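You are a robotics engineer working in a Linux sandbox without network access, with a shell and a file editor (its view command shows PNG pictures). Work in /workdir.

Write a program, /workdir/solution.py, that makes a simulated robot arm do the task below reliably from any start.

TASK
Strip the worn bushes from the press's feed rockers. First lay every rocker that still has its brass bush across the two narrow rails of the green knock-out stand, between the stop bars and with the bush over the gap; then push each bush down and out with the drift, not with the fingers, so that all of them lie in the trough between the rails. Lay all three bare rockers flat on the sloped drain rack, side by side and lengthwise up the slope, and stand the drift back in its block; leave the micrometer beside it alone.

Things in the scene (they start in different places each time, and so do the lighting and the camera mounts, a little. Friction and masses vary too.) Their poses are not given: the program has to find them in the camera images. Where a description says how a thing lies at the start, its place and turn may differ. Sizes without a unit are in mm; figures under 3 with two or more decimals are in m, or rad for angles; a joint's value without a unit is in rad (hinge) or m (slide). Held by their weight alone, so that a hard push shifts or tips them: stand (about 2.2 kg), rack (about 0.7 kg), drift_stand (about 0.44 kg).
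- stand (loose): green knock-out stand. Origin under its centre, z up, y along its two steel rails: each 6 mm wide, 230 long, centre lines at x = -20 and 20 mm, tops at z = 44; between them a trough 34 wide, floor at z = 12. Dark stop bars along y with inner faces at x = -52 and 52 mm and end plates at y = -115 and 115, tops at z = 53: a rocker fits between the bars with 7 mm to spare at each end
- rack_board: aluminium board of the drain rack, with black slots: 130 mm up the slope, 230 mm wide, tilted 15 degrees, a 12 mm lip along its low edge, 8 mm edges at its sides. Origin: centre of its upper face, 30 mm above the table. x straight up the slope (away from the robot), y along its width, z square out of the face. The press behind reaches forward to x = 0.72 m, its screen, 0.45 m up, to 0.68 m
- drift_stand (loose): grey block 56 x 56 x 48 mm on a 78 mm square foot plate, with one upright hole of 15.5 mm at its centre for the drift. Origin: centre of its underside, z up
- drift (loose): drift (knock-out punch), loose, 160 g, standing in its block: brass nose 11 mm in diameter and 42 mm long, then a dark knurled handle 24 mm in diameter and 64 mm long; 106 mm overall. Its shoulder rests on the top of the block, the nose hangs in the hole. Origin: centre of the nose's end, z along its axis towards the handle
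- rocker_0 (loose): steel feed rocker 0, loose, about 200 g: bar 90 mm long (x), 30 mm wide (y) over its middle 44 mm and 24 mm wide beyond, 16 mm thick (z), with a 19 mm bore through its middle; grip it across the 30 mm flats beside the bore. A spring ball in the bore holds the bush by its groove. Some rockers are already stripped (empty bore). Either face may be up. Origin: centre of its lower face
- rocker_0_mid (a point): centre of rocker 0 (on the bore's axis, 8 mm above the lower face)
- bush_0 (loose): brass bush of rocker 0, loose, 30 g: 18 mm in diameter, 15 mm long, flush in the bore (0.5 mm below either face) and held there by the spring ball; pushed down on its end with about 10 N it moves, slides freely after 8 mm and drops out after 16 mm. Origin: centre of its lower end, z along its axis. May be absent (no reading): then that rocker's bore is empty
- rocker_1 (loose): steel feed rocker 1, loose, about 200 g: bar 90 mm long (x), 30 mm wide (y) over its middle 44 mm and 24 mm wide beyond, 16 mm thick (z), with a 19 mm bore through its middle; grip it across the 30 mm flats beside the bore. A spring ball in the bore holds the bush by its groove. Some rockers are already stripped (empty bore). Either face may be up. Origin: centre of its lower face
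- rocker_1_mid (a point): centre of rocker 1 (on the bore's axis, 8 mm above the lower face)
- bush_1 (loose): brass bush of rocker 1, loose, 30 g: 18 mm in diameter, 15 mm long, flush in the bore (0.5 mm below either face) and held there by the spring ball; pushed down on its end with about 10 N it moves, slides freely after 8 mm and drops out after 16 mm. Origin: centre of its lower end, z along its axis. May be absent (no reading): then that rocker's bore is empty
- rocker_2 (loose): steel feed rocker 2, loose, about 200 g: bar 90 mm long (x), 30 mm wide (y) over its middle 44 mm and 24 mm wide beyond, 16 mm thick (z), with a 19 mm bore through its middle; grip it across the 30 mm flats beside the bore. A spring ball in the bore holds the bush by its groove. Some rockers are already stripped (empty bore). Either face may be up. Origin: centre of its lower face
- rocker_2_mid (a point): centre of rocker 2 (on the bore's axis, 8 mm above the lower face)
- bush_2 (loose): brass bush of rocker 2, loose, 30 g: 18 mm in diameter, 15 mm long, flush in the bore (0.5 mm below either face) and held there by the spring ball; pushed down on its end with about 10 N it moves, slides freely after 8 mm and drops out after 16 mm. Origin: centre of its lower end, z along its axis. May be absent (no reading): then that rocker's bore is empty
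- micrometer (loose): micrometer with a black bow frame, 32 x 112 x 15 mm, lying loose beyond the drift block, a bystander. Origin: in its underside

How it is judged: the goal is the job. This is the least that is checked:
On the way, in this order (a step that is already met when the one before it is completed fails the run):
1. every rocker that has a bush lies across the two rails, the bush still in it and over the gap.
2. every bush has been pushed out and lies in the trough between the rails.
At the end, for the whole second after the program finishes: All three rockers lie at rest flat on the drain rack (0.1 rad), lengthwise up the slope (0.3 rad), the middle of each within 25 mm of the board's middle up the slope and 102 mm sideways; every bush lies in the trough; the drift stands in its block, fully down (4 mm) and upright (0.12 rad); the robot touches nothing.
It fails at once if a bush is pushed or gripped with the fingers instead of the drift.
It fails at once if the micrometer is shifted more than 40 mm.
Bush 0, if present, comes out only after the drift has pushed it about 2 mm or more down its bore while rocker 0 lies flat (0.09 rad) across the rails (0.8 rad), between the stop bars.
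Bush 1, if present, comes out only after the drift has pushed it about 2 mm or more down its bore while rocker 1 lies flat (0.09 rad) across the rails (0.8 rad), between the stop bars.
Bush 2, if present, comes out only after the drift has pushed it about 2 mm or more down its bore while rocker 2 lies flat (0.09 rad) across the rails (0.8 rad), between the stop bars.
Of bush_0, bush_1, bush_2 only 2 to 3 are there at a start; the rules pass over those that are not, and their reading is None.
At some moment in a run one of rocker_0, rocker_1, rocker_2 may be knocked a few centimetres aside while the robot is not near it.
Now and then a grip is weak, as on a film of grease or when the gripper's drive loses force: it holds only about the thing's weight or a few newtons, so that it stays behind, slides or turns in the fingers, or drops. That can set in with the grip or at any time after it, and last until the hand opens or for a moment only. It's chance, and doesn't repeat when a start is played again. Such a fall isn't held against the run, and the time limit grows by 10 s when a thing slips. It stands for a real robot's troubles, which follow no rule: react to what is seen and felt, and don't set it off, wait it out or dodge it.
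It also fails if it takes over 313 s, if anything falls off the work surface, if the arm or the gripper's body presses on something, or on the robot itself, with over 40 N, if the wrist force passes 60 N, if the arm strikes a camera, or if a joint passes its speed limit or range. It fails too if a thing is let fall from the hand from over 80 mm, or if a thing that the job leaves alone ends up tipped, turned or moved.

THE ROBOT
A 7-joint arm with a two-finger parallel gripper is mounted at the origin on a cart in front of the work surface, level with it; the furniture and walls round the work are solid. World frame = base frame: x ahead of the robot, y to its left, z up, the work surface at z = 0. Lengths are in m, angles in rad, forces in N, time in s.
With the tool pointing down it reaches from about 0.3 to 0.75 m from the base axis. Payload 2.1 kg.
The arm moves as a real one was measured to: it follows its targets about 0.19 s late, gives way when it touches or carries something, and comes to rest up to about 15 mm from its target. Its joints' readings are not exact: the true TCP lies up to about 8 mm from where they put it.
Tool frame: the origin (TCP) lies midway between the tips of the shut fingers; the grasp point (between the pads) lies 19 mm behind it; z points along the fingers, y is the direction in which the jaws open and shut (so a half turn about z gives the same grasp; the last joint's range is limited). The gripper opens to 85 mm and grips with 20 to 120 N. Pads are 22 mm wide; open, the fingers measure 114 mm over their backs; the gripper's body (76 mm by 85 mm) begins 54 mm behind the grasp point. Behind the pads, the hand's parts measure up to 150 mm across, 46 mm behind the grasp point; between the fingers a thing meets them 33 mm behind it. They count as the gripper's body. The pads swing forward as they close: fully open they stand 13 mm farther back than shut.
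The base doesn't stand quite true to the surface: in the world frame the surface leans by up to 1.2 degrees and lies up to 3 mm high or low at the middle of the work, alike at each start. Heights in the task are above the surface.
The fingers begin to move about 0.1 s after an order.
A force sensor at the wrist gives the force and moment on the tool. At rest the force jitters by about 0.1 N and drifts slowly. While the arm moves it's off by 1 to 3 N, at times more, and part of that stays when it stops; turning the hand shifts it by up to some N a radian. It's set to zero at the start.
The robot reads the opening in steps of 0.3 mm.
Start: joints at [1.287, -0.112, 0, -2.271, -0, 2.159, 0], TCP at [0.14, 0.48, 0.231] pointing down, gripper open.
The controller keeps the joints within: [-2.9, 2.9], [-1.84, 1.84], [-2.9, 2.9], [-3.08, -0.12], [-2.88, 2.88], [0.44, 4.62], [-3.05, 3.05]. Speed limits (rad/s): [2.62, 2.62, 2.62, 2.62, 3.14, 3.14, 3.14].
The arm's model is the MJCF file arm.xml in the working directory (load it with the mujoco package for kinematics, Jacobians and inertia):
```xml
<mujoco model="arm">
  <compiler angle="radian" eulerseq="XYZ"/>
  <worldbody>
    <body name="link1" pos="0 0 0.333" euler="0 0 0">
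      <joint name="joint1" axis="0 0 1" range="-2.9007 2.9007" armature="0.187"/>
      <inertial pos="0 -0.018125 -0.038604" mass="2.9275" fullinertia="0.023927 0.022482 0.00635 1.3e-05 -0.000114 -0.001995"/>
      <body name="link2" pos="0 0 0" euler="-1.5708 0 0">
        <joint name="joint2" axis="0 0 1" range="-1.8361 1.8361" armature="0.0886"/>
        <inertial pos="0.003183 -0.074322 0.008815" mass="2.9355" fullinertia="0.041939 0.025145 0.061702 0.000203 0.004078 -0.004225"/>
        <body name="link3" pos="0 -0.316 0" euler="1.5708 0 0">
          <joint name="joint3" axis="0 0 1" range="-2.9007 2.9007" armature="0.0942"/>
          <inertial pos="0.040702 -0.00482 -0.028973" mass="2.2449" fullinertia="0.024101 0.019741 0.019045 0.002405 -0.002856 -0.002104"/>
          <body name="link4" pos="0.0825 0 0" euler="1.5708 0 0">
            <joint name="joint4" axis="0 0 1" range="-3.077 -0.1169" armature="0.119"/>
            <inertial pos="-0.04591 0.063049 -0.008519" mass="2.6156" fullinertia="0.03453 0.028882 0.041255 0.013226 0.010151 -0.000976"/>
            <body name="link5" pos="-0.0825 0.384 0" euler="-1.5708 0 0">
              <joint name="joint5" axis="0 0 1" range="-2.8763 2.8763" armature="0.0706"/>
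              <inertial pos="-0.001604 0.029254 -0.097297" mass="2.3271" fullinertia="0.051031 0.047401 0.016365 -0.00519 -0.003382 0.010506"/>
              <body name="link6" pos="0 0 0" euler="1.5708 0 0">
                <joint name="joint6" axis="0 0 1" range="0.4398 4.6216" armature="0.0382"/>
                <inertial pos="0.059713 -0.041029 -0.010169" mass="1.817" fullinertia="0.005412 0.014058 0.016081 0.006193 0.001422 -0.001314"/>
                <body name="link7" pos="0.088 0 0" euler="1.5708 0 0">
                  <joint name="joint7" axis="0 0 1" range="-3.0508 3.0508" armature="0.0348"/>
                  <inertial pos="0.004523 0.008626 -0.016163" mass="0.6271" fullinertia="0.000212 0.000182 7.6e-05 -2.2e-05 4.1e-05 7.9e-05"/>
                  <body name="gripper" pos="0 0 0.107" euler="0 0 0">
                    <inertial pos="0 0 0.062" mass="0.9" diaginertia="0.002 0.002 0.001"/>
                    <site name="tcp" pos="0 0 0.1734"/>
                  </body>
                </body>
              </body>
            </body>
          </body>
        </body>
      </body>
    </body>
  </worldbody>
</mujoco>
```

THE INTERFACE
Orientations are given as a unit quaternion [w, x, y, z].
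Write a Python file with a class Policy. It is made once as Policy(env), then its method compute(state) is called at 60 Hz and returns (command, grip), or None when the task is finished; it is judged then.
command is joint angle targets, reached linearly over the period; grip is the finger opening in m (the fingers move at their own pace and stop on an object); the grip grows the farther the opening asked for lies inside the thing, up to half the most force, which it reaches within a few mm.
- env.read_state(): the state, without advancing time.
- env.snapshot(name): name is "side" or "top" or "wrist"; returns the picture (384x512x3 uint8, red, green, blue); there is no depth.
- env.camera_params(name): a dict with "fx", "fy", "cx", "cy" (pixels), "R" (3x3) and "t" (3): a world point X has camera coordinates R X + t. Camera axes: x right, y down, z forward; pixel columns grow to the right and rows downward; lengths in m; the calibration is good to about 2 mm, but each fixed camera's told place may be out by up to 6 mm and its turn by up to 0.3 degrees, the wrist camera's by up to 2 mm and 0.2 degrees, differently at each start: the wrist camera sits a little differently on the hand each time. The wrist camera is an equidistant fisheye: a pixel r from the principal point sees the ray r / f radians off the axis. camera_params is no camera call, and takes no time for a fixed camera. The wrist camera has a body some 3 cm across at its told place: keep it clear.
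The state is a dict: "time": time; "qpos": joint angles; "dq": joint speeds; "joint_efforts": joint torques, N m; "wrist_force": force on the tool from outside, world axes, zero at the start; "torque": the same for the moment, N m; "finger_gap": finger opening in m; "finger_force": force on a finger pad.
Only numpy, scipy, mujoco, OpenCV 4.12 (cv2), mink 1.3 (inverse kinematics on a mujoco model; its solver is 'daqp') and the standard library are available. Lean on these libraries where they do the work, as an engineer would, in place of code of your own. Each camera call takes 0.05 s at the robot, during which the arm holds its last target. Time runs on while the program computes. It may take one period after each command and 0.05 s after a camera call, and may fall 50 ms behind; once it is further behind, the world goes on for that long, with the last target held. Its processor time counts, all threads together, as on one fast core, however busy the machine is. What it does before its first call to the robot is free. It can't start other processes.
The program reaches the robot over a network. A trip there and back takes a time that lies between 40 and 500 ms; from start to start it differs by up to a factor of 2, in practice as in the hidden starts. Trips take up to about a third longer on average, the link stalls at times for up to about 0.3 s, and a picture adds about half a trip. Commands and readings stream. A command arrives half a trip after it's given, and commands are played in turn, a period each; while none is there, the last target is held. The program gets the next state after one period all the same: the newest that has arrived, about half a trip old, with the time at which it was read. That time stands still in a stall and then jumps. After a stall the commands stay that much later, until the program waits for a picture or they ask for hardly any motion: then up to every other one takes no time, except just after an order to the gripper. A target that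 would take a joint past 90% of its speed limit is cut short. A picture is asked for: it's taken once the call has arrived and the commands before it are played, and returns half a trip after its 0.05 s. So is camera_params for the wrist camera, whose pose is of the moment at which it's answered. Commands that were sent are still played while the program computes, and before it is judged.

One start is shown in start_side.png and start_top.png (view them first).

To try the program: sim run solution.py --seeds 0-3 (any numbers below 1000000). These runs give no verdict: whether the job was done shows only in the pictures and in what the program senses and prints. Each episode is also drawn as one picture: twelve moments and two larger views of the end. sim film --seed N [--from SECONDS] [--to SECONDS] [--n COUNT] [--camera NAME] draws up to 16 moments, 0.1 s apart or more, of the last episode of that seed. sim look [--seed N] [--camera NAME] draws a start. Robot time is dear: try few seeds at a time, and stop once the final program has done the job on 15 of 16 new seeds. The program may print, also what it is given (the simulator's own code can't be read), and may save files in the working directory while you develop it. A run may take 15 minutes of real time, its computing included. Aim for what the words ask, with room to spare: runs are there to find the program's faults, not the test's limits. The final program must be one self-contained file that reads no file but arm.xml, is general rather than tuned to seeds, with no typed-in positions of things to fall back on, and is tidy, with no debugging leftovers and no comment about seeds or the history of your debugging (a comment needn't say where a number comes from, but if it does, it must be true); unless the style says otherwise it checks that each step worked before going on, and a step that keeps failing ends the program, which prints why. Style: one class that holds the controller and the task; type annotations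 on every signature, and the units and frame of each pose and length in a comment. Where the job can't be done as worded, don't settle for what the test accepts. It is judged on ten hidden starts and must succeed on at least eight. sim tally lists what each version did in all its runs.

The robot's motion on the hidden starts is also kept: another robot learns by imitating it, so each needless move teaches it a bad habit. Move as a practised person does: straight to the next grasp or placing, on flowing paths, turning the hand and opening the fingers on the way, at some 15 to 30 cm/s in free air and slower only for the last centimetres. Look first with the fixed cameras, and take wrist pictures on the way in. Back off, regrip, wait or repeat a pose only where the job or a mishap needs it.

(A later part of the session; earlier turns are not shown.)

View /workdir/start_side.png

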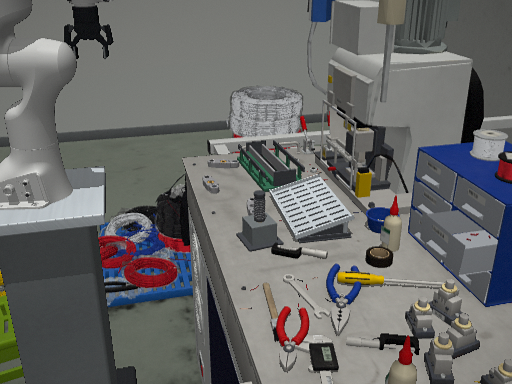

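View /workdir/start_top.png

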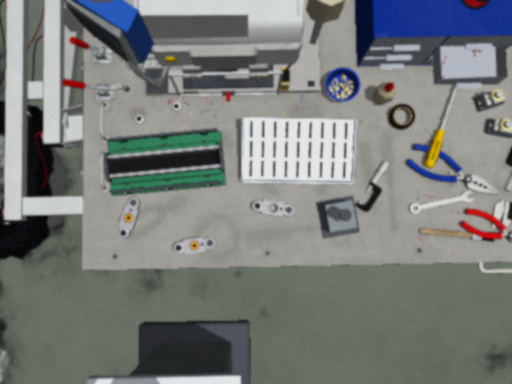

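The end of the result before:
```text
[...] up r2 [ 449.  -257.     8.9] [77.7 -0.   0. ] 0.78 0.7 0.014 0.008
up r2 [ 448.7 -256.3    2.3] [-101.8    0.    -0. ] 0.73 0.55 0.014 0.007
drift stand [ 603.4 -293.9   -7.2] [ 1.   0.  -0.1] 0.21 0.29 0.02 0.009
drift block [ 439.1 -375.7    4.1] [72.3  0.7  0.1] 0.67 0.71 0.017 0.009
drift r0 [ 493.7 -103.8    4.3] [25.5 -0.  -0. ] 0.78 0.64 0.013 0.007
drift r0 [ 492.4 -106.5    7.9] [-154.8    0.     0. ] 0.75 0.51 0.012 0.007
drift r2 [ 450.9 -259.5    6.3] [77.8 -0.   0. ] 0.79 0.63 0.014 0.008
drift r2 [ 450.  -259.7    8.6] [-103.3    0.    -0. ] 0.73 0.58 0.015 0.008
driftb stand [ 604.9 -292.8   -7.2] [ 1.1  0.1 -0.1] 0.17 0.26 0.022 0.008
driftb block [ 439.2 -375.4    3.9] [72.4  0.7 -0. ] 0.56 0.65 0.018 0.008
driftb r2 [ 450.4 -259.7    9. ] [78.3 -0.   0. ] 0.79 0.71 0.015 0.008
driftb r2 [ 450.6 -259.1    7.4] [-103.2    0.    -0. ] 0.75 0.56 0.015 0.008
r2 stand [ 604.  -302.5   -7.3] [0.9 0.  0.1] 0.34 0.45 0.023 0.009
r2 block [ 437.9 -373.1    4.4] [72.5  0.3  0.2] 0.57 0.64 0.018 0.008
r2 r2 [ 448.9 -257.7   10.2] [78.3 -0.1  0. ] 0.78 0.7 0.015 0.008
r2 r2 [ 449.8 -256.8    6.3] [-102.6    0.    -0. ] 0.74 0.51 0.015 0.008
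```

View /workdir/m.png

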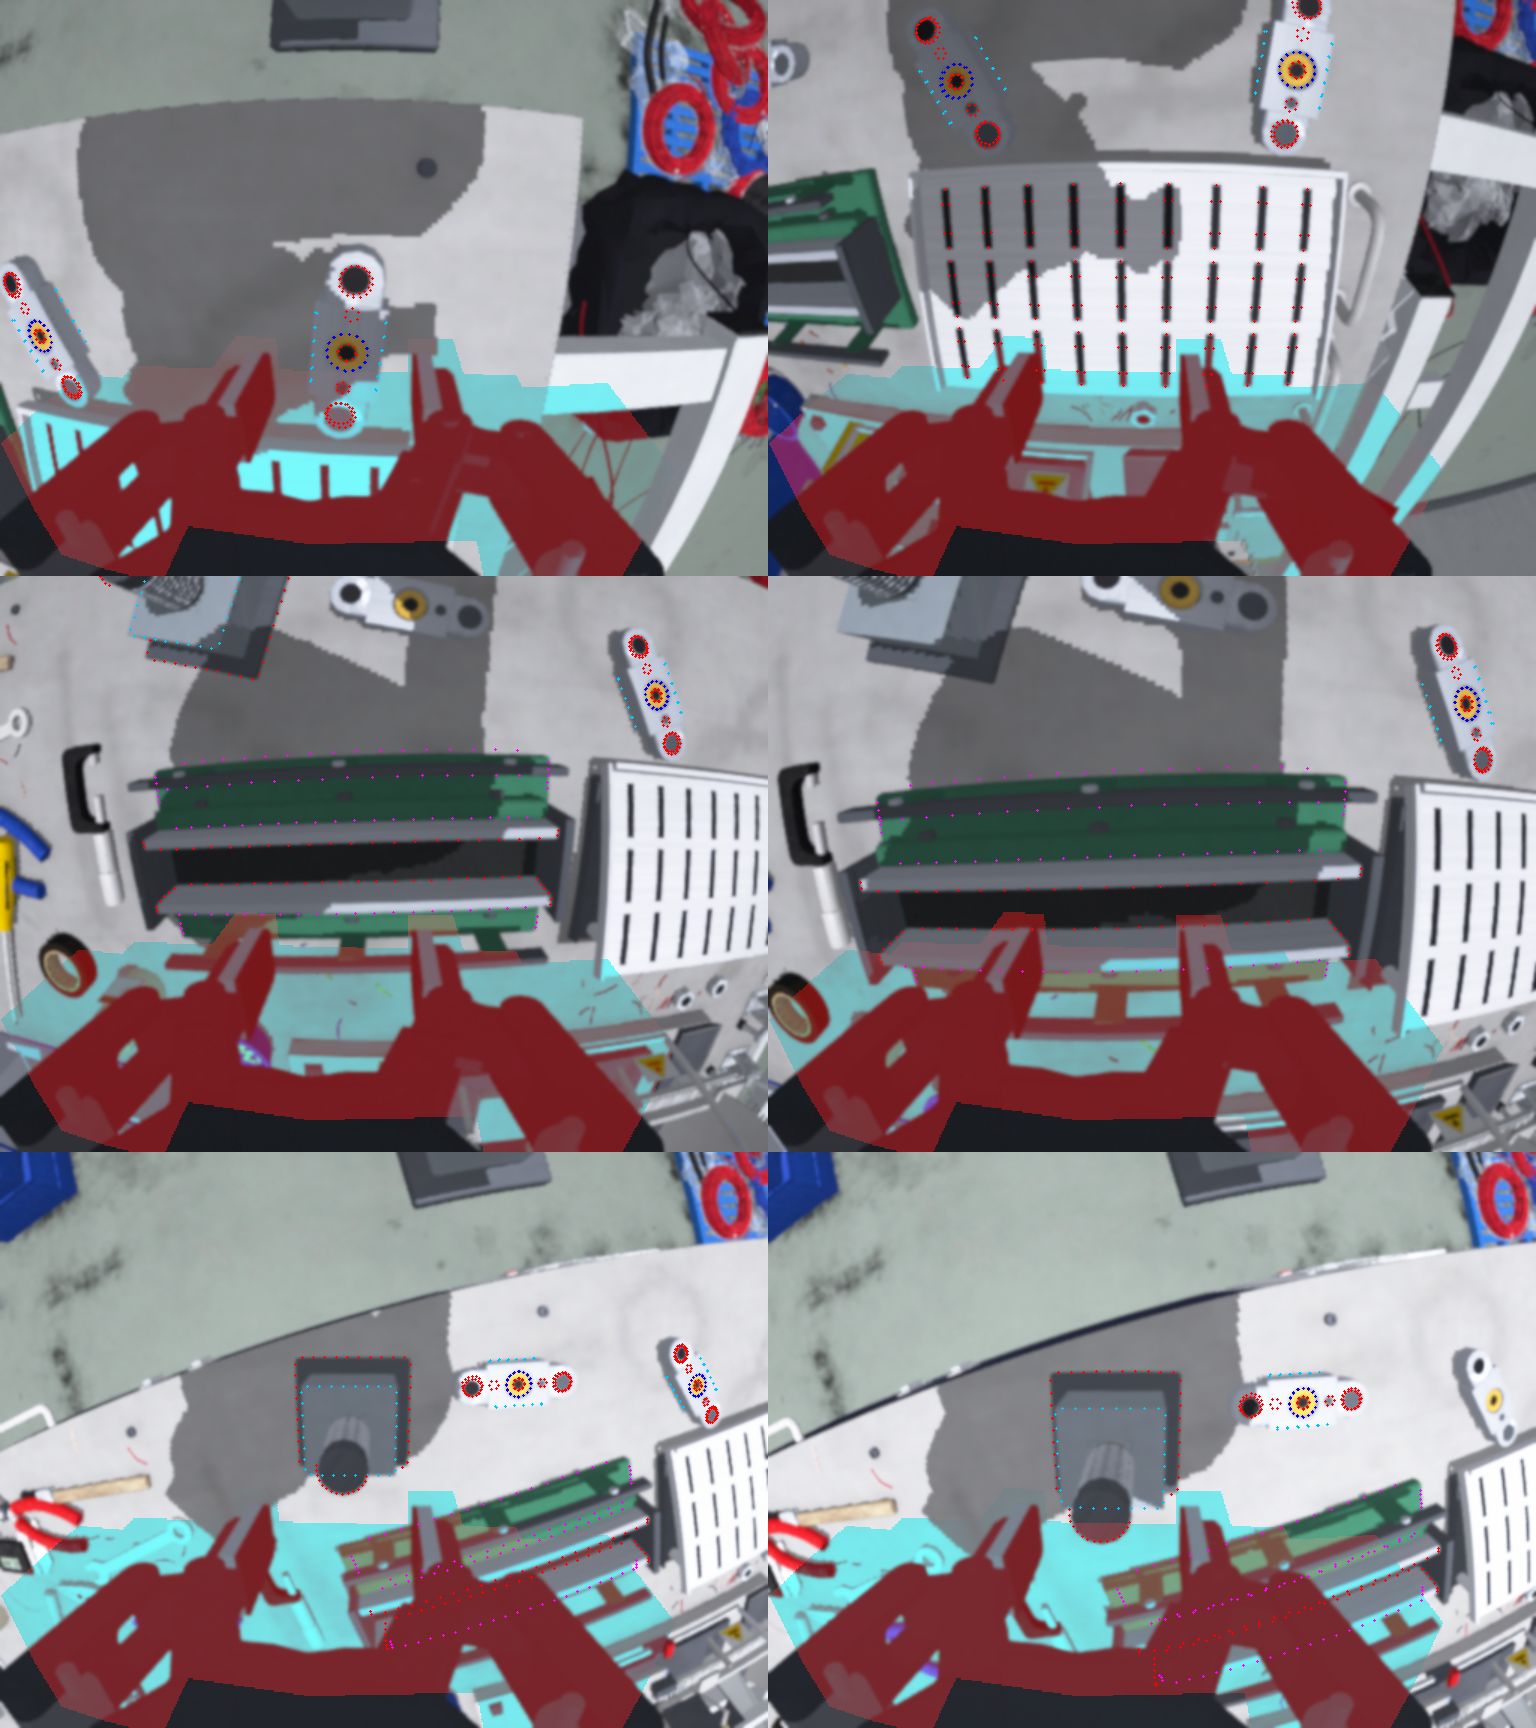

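```bash
cd /workdir; python - <<'E'
s=open('dev/vis.py').read()
s=s.replace("s.cover(view,H,(-12,d*(h-1),0),(12,d*(h+14),45)); s.cover(view,H,(-17,d*(h+1),36),(17,d*(h+22),60)); s.cover(view,H,(-20,d*(h+16),48),(20,d*75,85))","s.cover(view,H,(-12,d*(h-1),1),(12,d*(h+9),45)); s.cover(view,H,(-14,d*(h+3),22),(14,d*(h+18),50)); s.cover(view,H,(-19,d*(h+8),40),(19,d*(h+45),90))")
s=s.replace("s.cover(view,H,(-30,-45,58),(0,45,80))","s.cover(view,H,(-20,-45,62),(20,45,70)); view.clear[335:]=0")
s=s.replace("s.last=(rows,res,w,T,seen)","s.last=(rows,res,w,T,px+off[:,None]*left,left)")
s=s.replace("s.SP=dict(foot=20,bx=60,by=120,bz=10)","s.SP=dict(foot=26,bx=57,by=120,bz=10,bar=52)").replace("s.line((-52,95,53),(-52,-95,53)","s.line((-k['bar'],95,53),(-k['bar'],-95,53)")
s=s.replace("s.ring((k['d'],0,z),-k['b']","s.ring((k['d2'],0,z),-k['b']").replace("d=33,a=6","d=33,d2=33,a=6").replace("s.BP=dict(h=6,","s.BP=dict(h=6,w=39,").replace("s.square(39,","s.square(k['w'],")
open('dev/vis.py','w').write(s)
E
cat > dev/ba.py <<'E'
import sys,pickle; sys.path.insert(0,'dev')
from vis import *
import mujoco
np.set_printoptions(suppress=True,precision=2)
s=V(); l,p,t=pickle.load(open('data/probe1.pkl','rb'))
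m=mujoco.MjModel.from_xml_path('arm.xml'); d=mujoco.MjData(m)
def hand(q):
    d.qpos[:]=q; mujoco.mj_kinematics(m,d); H=np.eye(4); H[:3,:3]=d.site_xmat[0].reshape(3,3)@np.diag([1,-1,-1]); H[:3,3]=d.site_xpos[0]; return H
def tw(x):
    D=np.eye(4); D[:3,:3]=Rotation.from_rotvec(x[3:]).as_matrix(); D[:3,3]=x[:3]; return D
O={'stand':s.pose((.5928,-.2946,.005),.007),'rack':s.pose((.6015,-.018,.035),-.02,-.2618),'block':s.pose((.439,-.375,.004),1.262),'r0':s.pose((.486,-.101,.012),.44),'r1':s.pose((.485,.067,.012),-.127),'r2':s.pose((.45,-.259,.01),1.36)}
SH={'stand':s.stand,'rack':s.rack,'block':s.block,'r0':s.rocker,'r1':s.rocker,'r2':s.rocker}
use={0:'r0 r1',1:'r0 r1',2:'r0 r1',3:'rack r0 r1',4:'stand r0',5:'stand r0',6:'stand block r0 r2',7:'block r0 r2',8:'block r2',9:'block r2'}
keys=[(D,k) for D in (s.RP,s.SP,s.BP,s.RK) for k in D]
for it in range(3):
    M=[]
    for i,ns in use.items():
        x=p[i]; v=s.view(x['im'],x['p'],True); H=hand(x['c']['qpos']); s.cover_hand(v,H,x['c']['finger_gap'])
        C=np.eye(4); C[:3,:3]=v.R; C[:3,3]=v.t; mount=C@H
        for n in ns.split():
            (T,k),=s.search(v,SH[n],O[n],.012,[0]); eye=s.apply(np.linalg.inv(T),v.eye); T,a=s.fit(v,SH[n],T,(.01,.01,.01,.01,.01,.05))
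            M.append((x['c']['qpos'],mount,v,n,eye,s.last))
            if it==2: print(i,n,show(T),round(a,2))
    base=[D[k] for D,k in keys]
    def f(x):
        r=[x[:7]/.005,x[7:10]/.001,x[10:13]/.002,x[13:15]/.02,x[51:]/3]
        for (D,k),b,e in zip(keys,base,x[51:]): D[k]=b+e
        Ts={n:tw(np.r_[x[15+6*j:18+6*j],0,0,0])@O[n]@tw(np.r_[0,0,0,x[18+6*j:21+6*j]]) for j,n in enumerate(O)}
        z0=Ts['stand']; 
        for n,h in dict(rack=.03,block=0,r0=.008,r1=.008,r2=.008).items():
            L=np.linalg.inv(z0)@Ts[n]; r.append([(L[2,3]-h)/.00005])
            if n!='rack': r.append(L[2,:2]/.0005)
        for q,mount,v,n,eye,(rows,res,w,T,px,left) in M:
            C=tw(x[7:13])@mount@np.linalg.inv(hand(q+x[:7])); c=s.apply(C@Ts[n],SH[n](eye)[:,:3]); 
            if len(c)!=len(px): c=s.apply(C@Ts[n],rows[:,:3])
            rr=np.hypot(c[:,0],c[:,1]); th=np.arctan2(rr,c[:,2]); u=c[:,:2]*(th*(1+x[13]+x[14]*th**2)/rr)[:,None]*v.focal+v.centre
            r.append(((u-px)*left).sum(1)*np.sqrt(w)/.5)
        return np.concatenate(r)
    sc=np.r_[np.full(51,.001),np.full(len(keys),1.)]
    R=least_squares(f,np.zeros(51+len(keys)),loss='soft_l1',x_scale=sc,max_nfev=12); x=R.x; f(x)
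    print('q',x[:7]*1e3,'mount',x[7:13]*1e3,'f',x[13:15]*100,np.median(abs(R.fun[R.fun!=0]))); print({k:round(D[k],2) for D,k in keys})
    print('z',[round((O[n][2,3]+x[17+6*j])*1e3,1) for j,n in enumerate(O)])
E
OMP_NUM_THREADS=1 python dev/ba.py
```

```text
q [-2.14 -0.56 -2.26  1.68  0.4  -1.93 -7.6 ] mount [ 0.83  1.37 -0.65 -1.63 -8.29  5.09] f [-0.12 -0.02] 0.6390051916988698
{'py': np.float64(24.55), 'px': np.float64(41.06), 'l': np.float64(33.3), 'w': np.float64(38.61), 'foot': np.float64(22.87), 'bx': np.float64(57.11), 'by': np.float64(119.9), 'bz': np.float64(10.33), 'bar': np.float64(52.26), 'h': np.float64(6.91), 'r': np.float64(11.98), 'top': np.float64(112.16), 'd': np.float64(33.01), 'd2': np.float64(33.7), 'a': np.float64(5.7), 'b': np.float64(6.71), 'c': np.float64(17.04), 'z': np.float64(6.5)}
z [np.float64(4.5), np.float64(34.1), np.float64(4.1), np.float64(10.8), np.float64(12.1), np.float64(12.2)]
q [-2.5  -0.72 -2.58  1.66  0.94 -2.3  -8.08] mount [ 1.02  1.43 -0.76 -1.79 -8.99  5.34] f [-0.13 -0.02] 0.6176379838970428
{'py': np.float64(24.55), 'px': np.float64(41.09), 'l': np.float64(33.33), 'w': np.float64(38.49), 'foot': np.float64(22.53), 'bx': np.float64(57.18), 'by': np.float64(119.81), 'bz': np.float64(10.67), 'bar': np.float64(52.32), 'h': np.float64(7.86), 'r': np.float64(11.62), 'top': np.float64(113.09), 'd': np.float64(33.0), 'd2': np.float64(33.72), 'a': np.float64(5.69), 'b': np.float64(6.71), 'c': np.float64(17.07), 'z': np.float64(6.33)}
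z [np.float64(4.1), np.float64(34.0), np.float64(4.4), np.float64(11.0), np.float64(11.8), np.float64(12.5)]
0 r0 [ 485.4 -103.4   12.5] [25.6  0.  -0. ] 0.71
0 r1 [484.7  66.9  12.6] [-7.4 -0.  -0. ] 0.79
1 r0 [ 484.4 -101.9   14. ] [25.8  0.  -0. ] 0.65
1 r1 [483.9  67.6  12.8] [-7.5 -0.  -0. ] 0.66
2 r0 [ 485.5 -102.3   13.2] [25.6  0.  -0. ] 0.68
2 r1 [485.3  67.4  12. ] [-7.3 -0.   0. ] 0.85
3 rack [601.7 -18.2  34.6] [ -1.1 -15.   -0.1] 0.91
3 r0 [485.9 -99.6  12.7] [25.6  0.  -0. ] 0.66
3 r1 [485.8  70.4  11.1] [-7.4  0.   0. ] 0.77
4 stand [ 592.7 -294.6    4.7] [ 0.4  0.2 -0.1] 0.77
4 r0 [ 490.6 -100.5    9.4] [25.2  0.   0. ] 0.76
5 stand [ 592.4 -294.2    4.7] [ 0.4  0.2 -0.2] 0.8
5 r0 [ 490.2 -100.     9.6] [25.  0.  0.] 0.72
6 stand [ 593.5 -296.1    4.3] [ 0.4  0.  -0.1] 0.76
6 block [ 438.3 -372.     3.8] [72.3  0.7 -0. ] 0.72
6 r0 [ 491.5 -101.9    9. ] [25.2 -0.  -0. ] 0.76
6 r2 [ 448.9 -257.3   10.4] [77.6 -0.   0. ] 0.8
7 block [ 438.6 -375.4    5.3] [72.3  0.8 -0.1] 0.72
7 r0 [ 493.  -104.8    7.2] [25.4  0.  -0. ] 0.72
7 r2 [ 450.8 -259.8    8.6] [78.1 -0.   0. ] 0.75
8 block [ 438.7 -375.     5. ] [72.4  0.9 -0.1] 0.71
8 r2 [ 450.5 -259.8   10.5] [78.1  0.   0. ] 0.8
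9 block [ 437.6 -372.6    4.5] [72.4  0.3  0.1] 0.66
9 r2 [ 449.  -257.8   11.8] [78.1 -0.   0. ] 0.79
q [-2.5  -0.7  -2.59  1.61  0.95 -2.29 -8.11] mount [ 1.03  1.45 -0.86 -1.81 -9.01  5.36] f [-0.13 -0.02] 0.6157689943303581
{'py': np.float64(24.55), 'px': np.float64(41.08), 'l': np.float64(33.31), 'w': np.float64(38.55), 'foot': np.float64(22.48), 'bx': np.float64(57.18), 'by': np.float64(119.7), 'bz': np.float64(10.91), 'bar': np.float64(52.32), 'h': np.float64(8.62), 'r': np.float64(11.38), 'top': np.float64(113.1), 'd': np.float64(33.0), 'd2': np.float64(33.71), 'a': np.float64(5.7), 'b': np.float64(6.71), 'c': np.float64(17.06), 'z': np.float64(6.2)}
z [np.float64(3.9), np.float64(33.9), np.float64(4.6), np.float64(11.1), np.float64(12.0), np.float64(12.4)]
```

```bash
cd /workdir; python - <<'E'
s=open('dev/vis.py').read()
s=s.replace("k=s.RK; z=k['z']","k=s.RK; z=k['z']").replace("(-k['d'],0,z)","(-k['d'],0,k['za'])").replace("(k['d2'],0,z)","(k['d2'],0,k['zb'])").replace("s.ring((0,0,z),9,16,BRASS),s.ring((0,0,z),-4,8,GREY,.5)","s.ring((0,0,z),k['rb'],16,BRASS),s.ring((0,0,z),-k['ri'],8,GREY,.5)").replace("c=18,z=8","c=17,z=8,za=8,zb=8,rb=9,ri=4,zc=8").replace("(k['c'],0,z)","(k['c'],0,k['zc'])")
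open('dev/vis.py','w').write(s)
s=open('dev/ba.py').read()
s=s.replace("round(D[k],2)","round(float(D[k]),2)")
open('dev/ba.py','w').write(s)
E
OMP_NUM_THREADS=1 python dev/ba.py | tail -29;  python -c "
import pickle,cv2,numpy as np
l,p,t=pickle.load(open('data/probe1.pkl','rb'))
a=[cv2.resize(x,(530,800),interpolation=cv2.INTER_CUBIC) for x in (p[1]['im'][150:300,185:285],p[1]['im'][160:280,0:80],p[5]['im'][20:140,425:505])]
cv2.imwrite('m.png',np.hstack(a)[...,::-1])"
```

View /workdir/m.png

```text
{'py': 24.55, 'px': 41.04, 'l': 33.28, 'w': 38.65, 'foot': 22.42, 'bx': 57.15, 'by': 119.57, 'bz': 10.81, 'bar': 52.19, 'h': 7.92, 'r': 11.44, 'top': 113.23, 'd': 33.23, 'd2': 33.37, 'a': 5.67, 'b': 6.71, 'c': 16.74, 'z': 5.44, 'za': 7.39, 'zb': 6.81, 'rb': 8.67, 'ri': 3.64, 'zc': 6.9}
z [np.float64(4.4), np.float64(33.8), np.float64(4.3), np.float64(11.4), np.float64(12.2), np.float64(12.2)]
0 r0 [ 485.5 -102.9   12.4] [25.3 -0.   0. ] 0.86
0 r1 [484.5  67.   13.1] [-7.5 -0.   0. ] 0.85
1 r0 [ 484.8 -101.9   13.3] [25.1 -0.   0. ] 0.86
1 r1 [483.8  67.7  13.1] [-7.5  0.   0. ] 0.79
2 r0 [ 485.8 -102.    12.7] [25.3 -0.   0. ] 0.84
2 r1 [485.3  67.3  12.6] [-7.2 -0.   0. ] 0.87
3 rack [601.7 -18.2  34.6] [ -1.1 -15.   -0.1] 0.91
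3 r0 [486.2 -99.4  12. ] [25.3 -0.  -0. ] 0.81
3 r1 [485.9  70.   12.1] [-7.2 -0.   0. ] 0.81
4 stand [ 592.6 -294.5    4.8] [ 0.4  0.2 -0.1] 0.77
4 r0 [ 490.9 -100.7    9.4] [25.5 -0.  -0. ] 0.86
5 stand [ 592.4 -294.2    4.8] [ 0.4  0.1 -0.2] 0.79
5 r0 [ 490.6 -100.3    9.7] [25.6  0.   0. ] 0.84
6 stand [ 593.4 -296.1    4.5] [ 0.4 -0.  -0.1] 0.76
6 block [ 438.2 -372.2    3.4] [72.4  0.6 -0.1] 0.73
6 r0 [ 491.7 -102.2    9.1] [25.3 -0.  -0. ] 0.83
6 r2 [ 449.1 -257.1   10.8] [77.7 -0.   0. ] 0.85
7 block [ 438.8 -375.5    4.5] [72.3  0.9 -0. ] 0.74
7 r0 [ 493.2 -104.5    7.1] [25.1  0.1 -0. ] 0.76
7 r2 [ 450.4 -259.9    9.9] [78.1  0.   0. ] 0.77
8 block [ 438.9 -375.1    4.5] [72.4  0.9 -0. ] 0.73
8 r2 [ 450.1 -259.9   11.5] [78.  0.  0.] 0.84
9 block [ 437.7 -372.7    4.5] [72.4  0.4  0.1] 0.66
9 r2 [ 448.8 -257.8   12.4] [78.  0. -0.] 0.83
q [-2.6  -0.4  -2.6   1.57  1.08 -2.44 -8.27] mount [ 1.14  1.25 -0.72 -2.2  -9.21  5.45] f [-0.12 -0.01] 0.514127550092095
{'py': 24.53, 'px': 41.02, 'l': 33.27, 'w': 38.55, 'foot': 22.4, 'bx': 57.26, 'by': 119.71, 'bz': 11.17, 'bar': 52.35, 'h': 8.67, 'r': 11.34, 'top': 113.2, 'd': 33.24, 'd2': 33.35, 'a': 5.68, 'b': 6.72, 'c': 16.7, 'z': 5.27, 'za': 7.23, 'zb': 6.68, 'rb': 8.67, 'ri': 3.64, 'zc': 6.86}
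z [np.float64(3.8), np.float64(34.0), np.float64(4.5), np.float64(11.0), np.float64(12.4), np.float64(12.5)]
```

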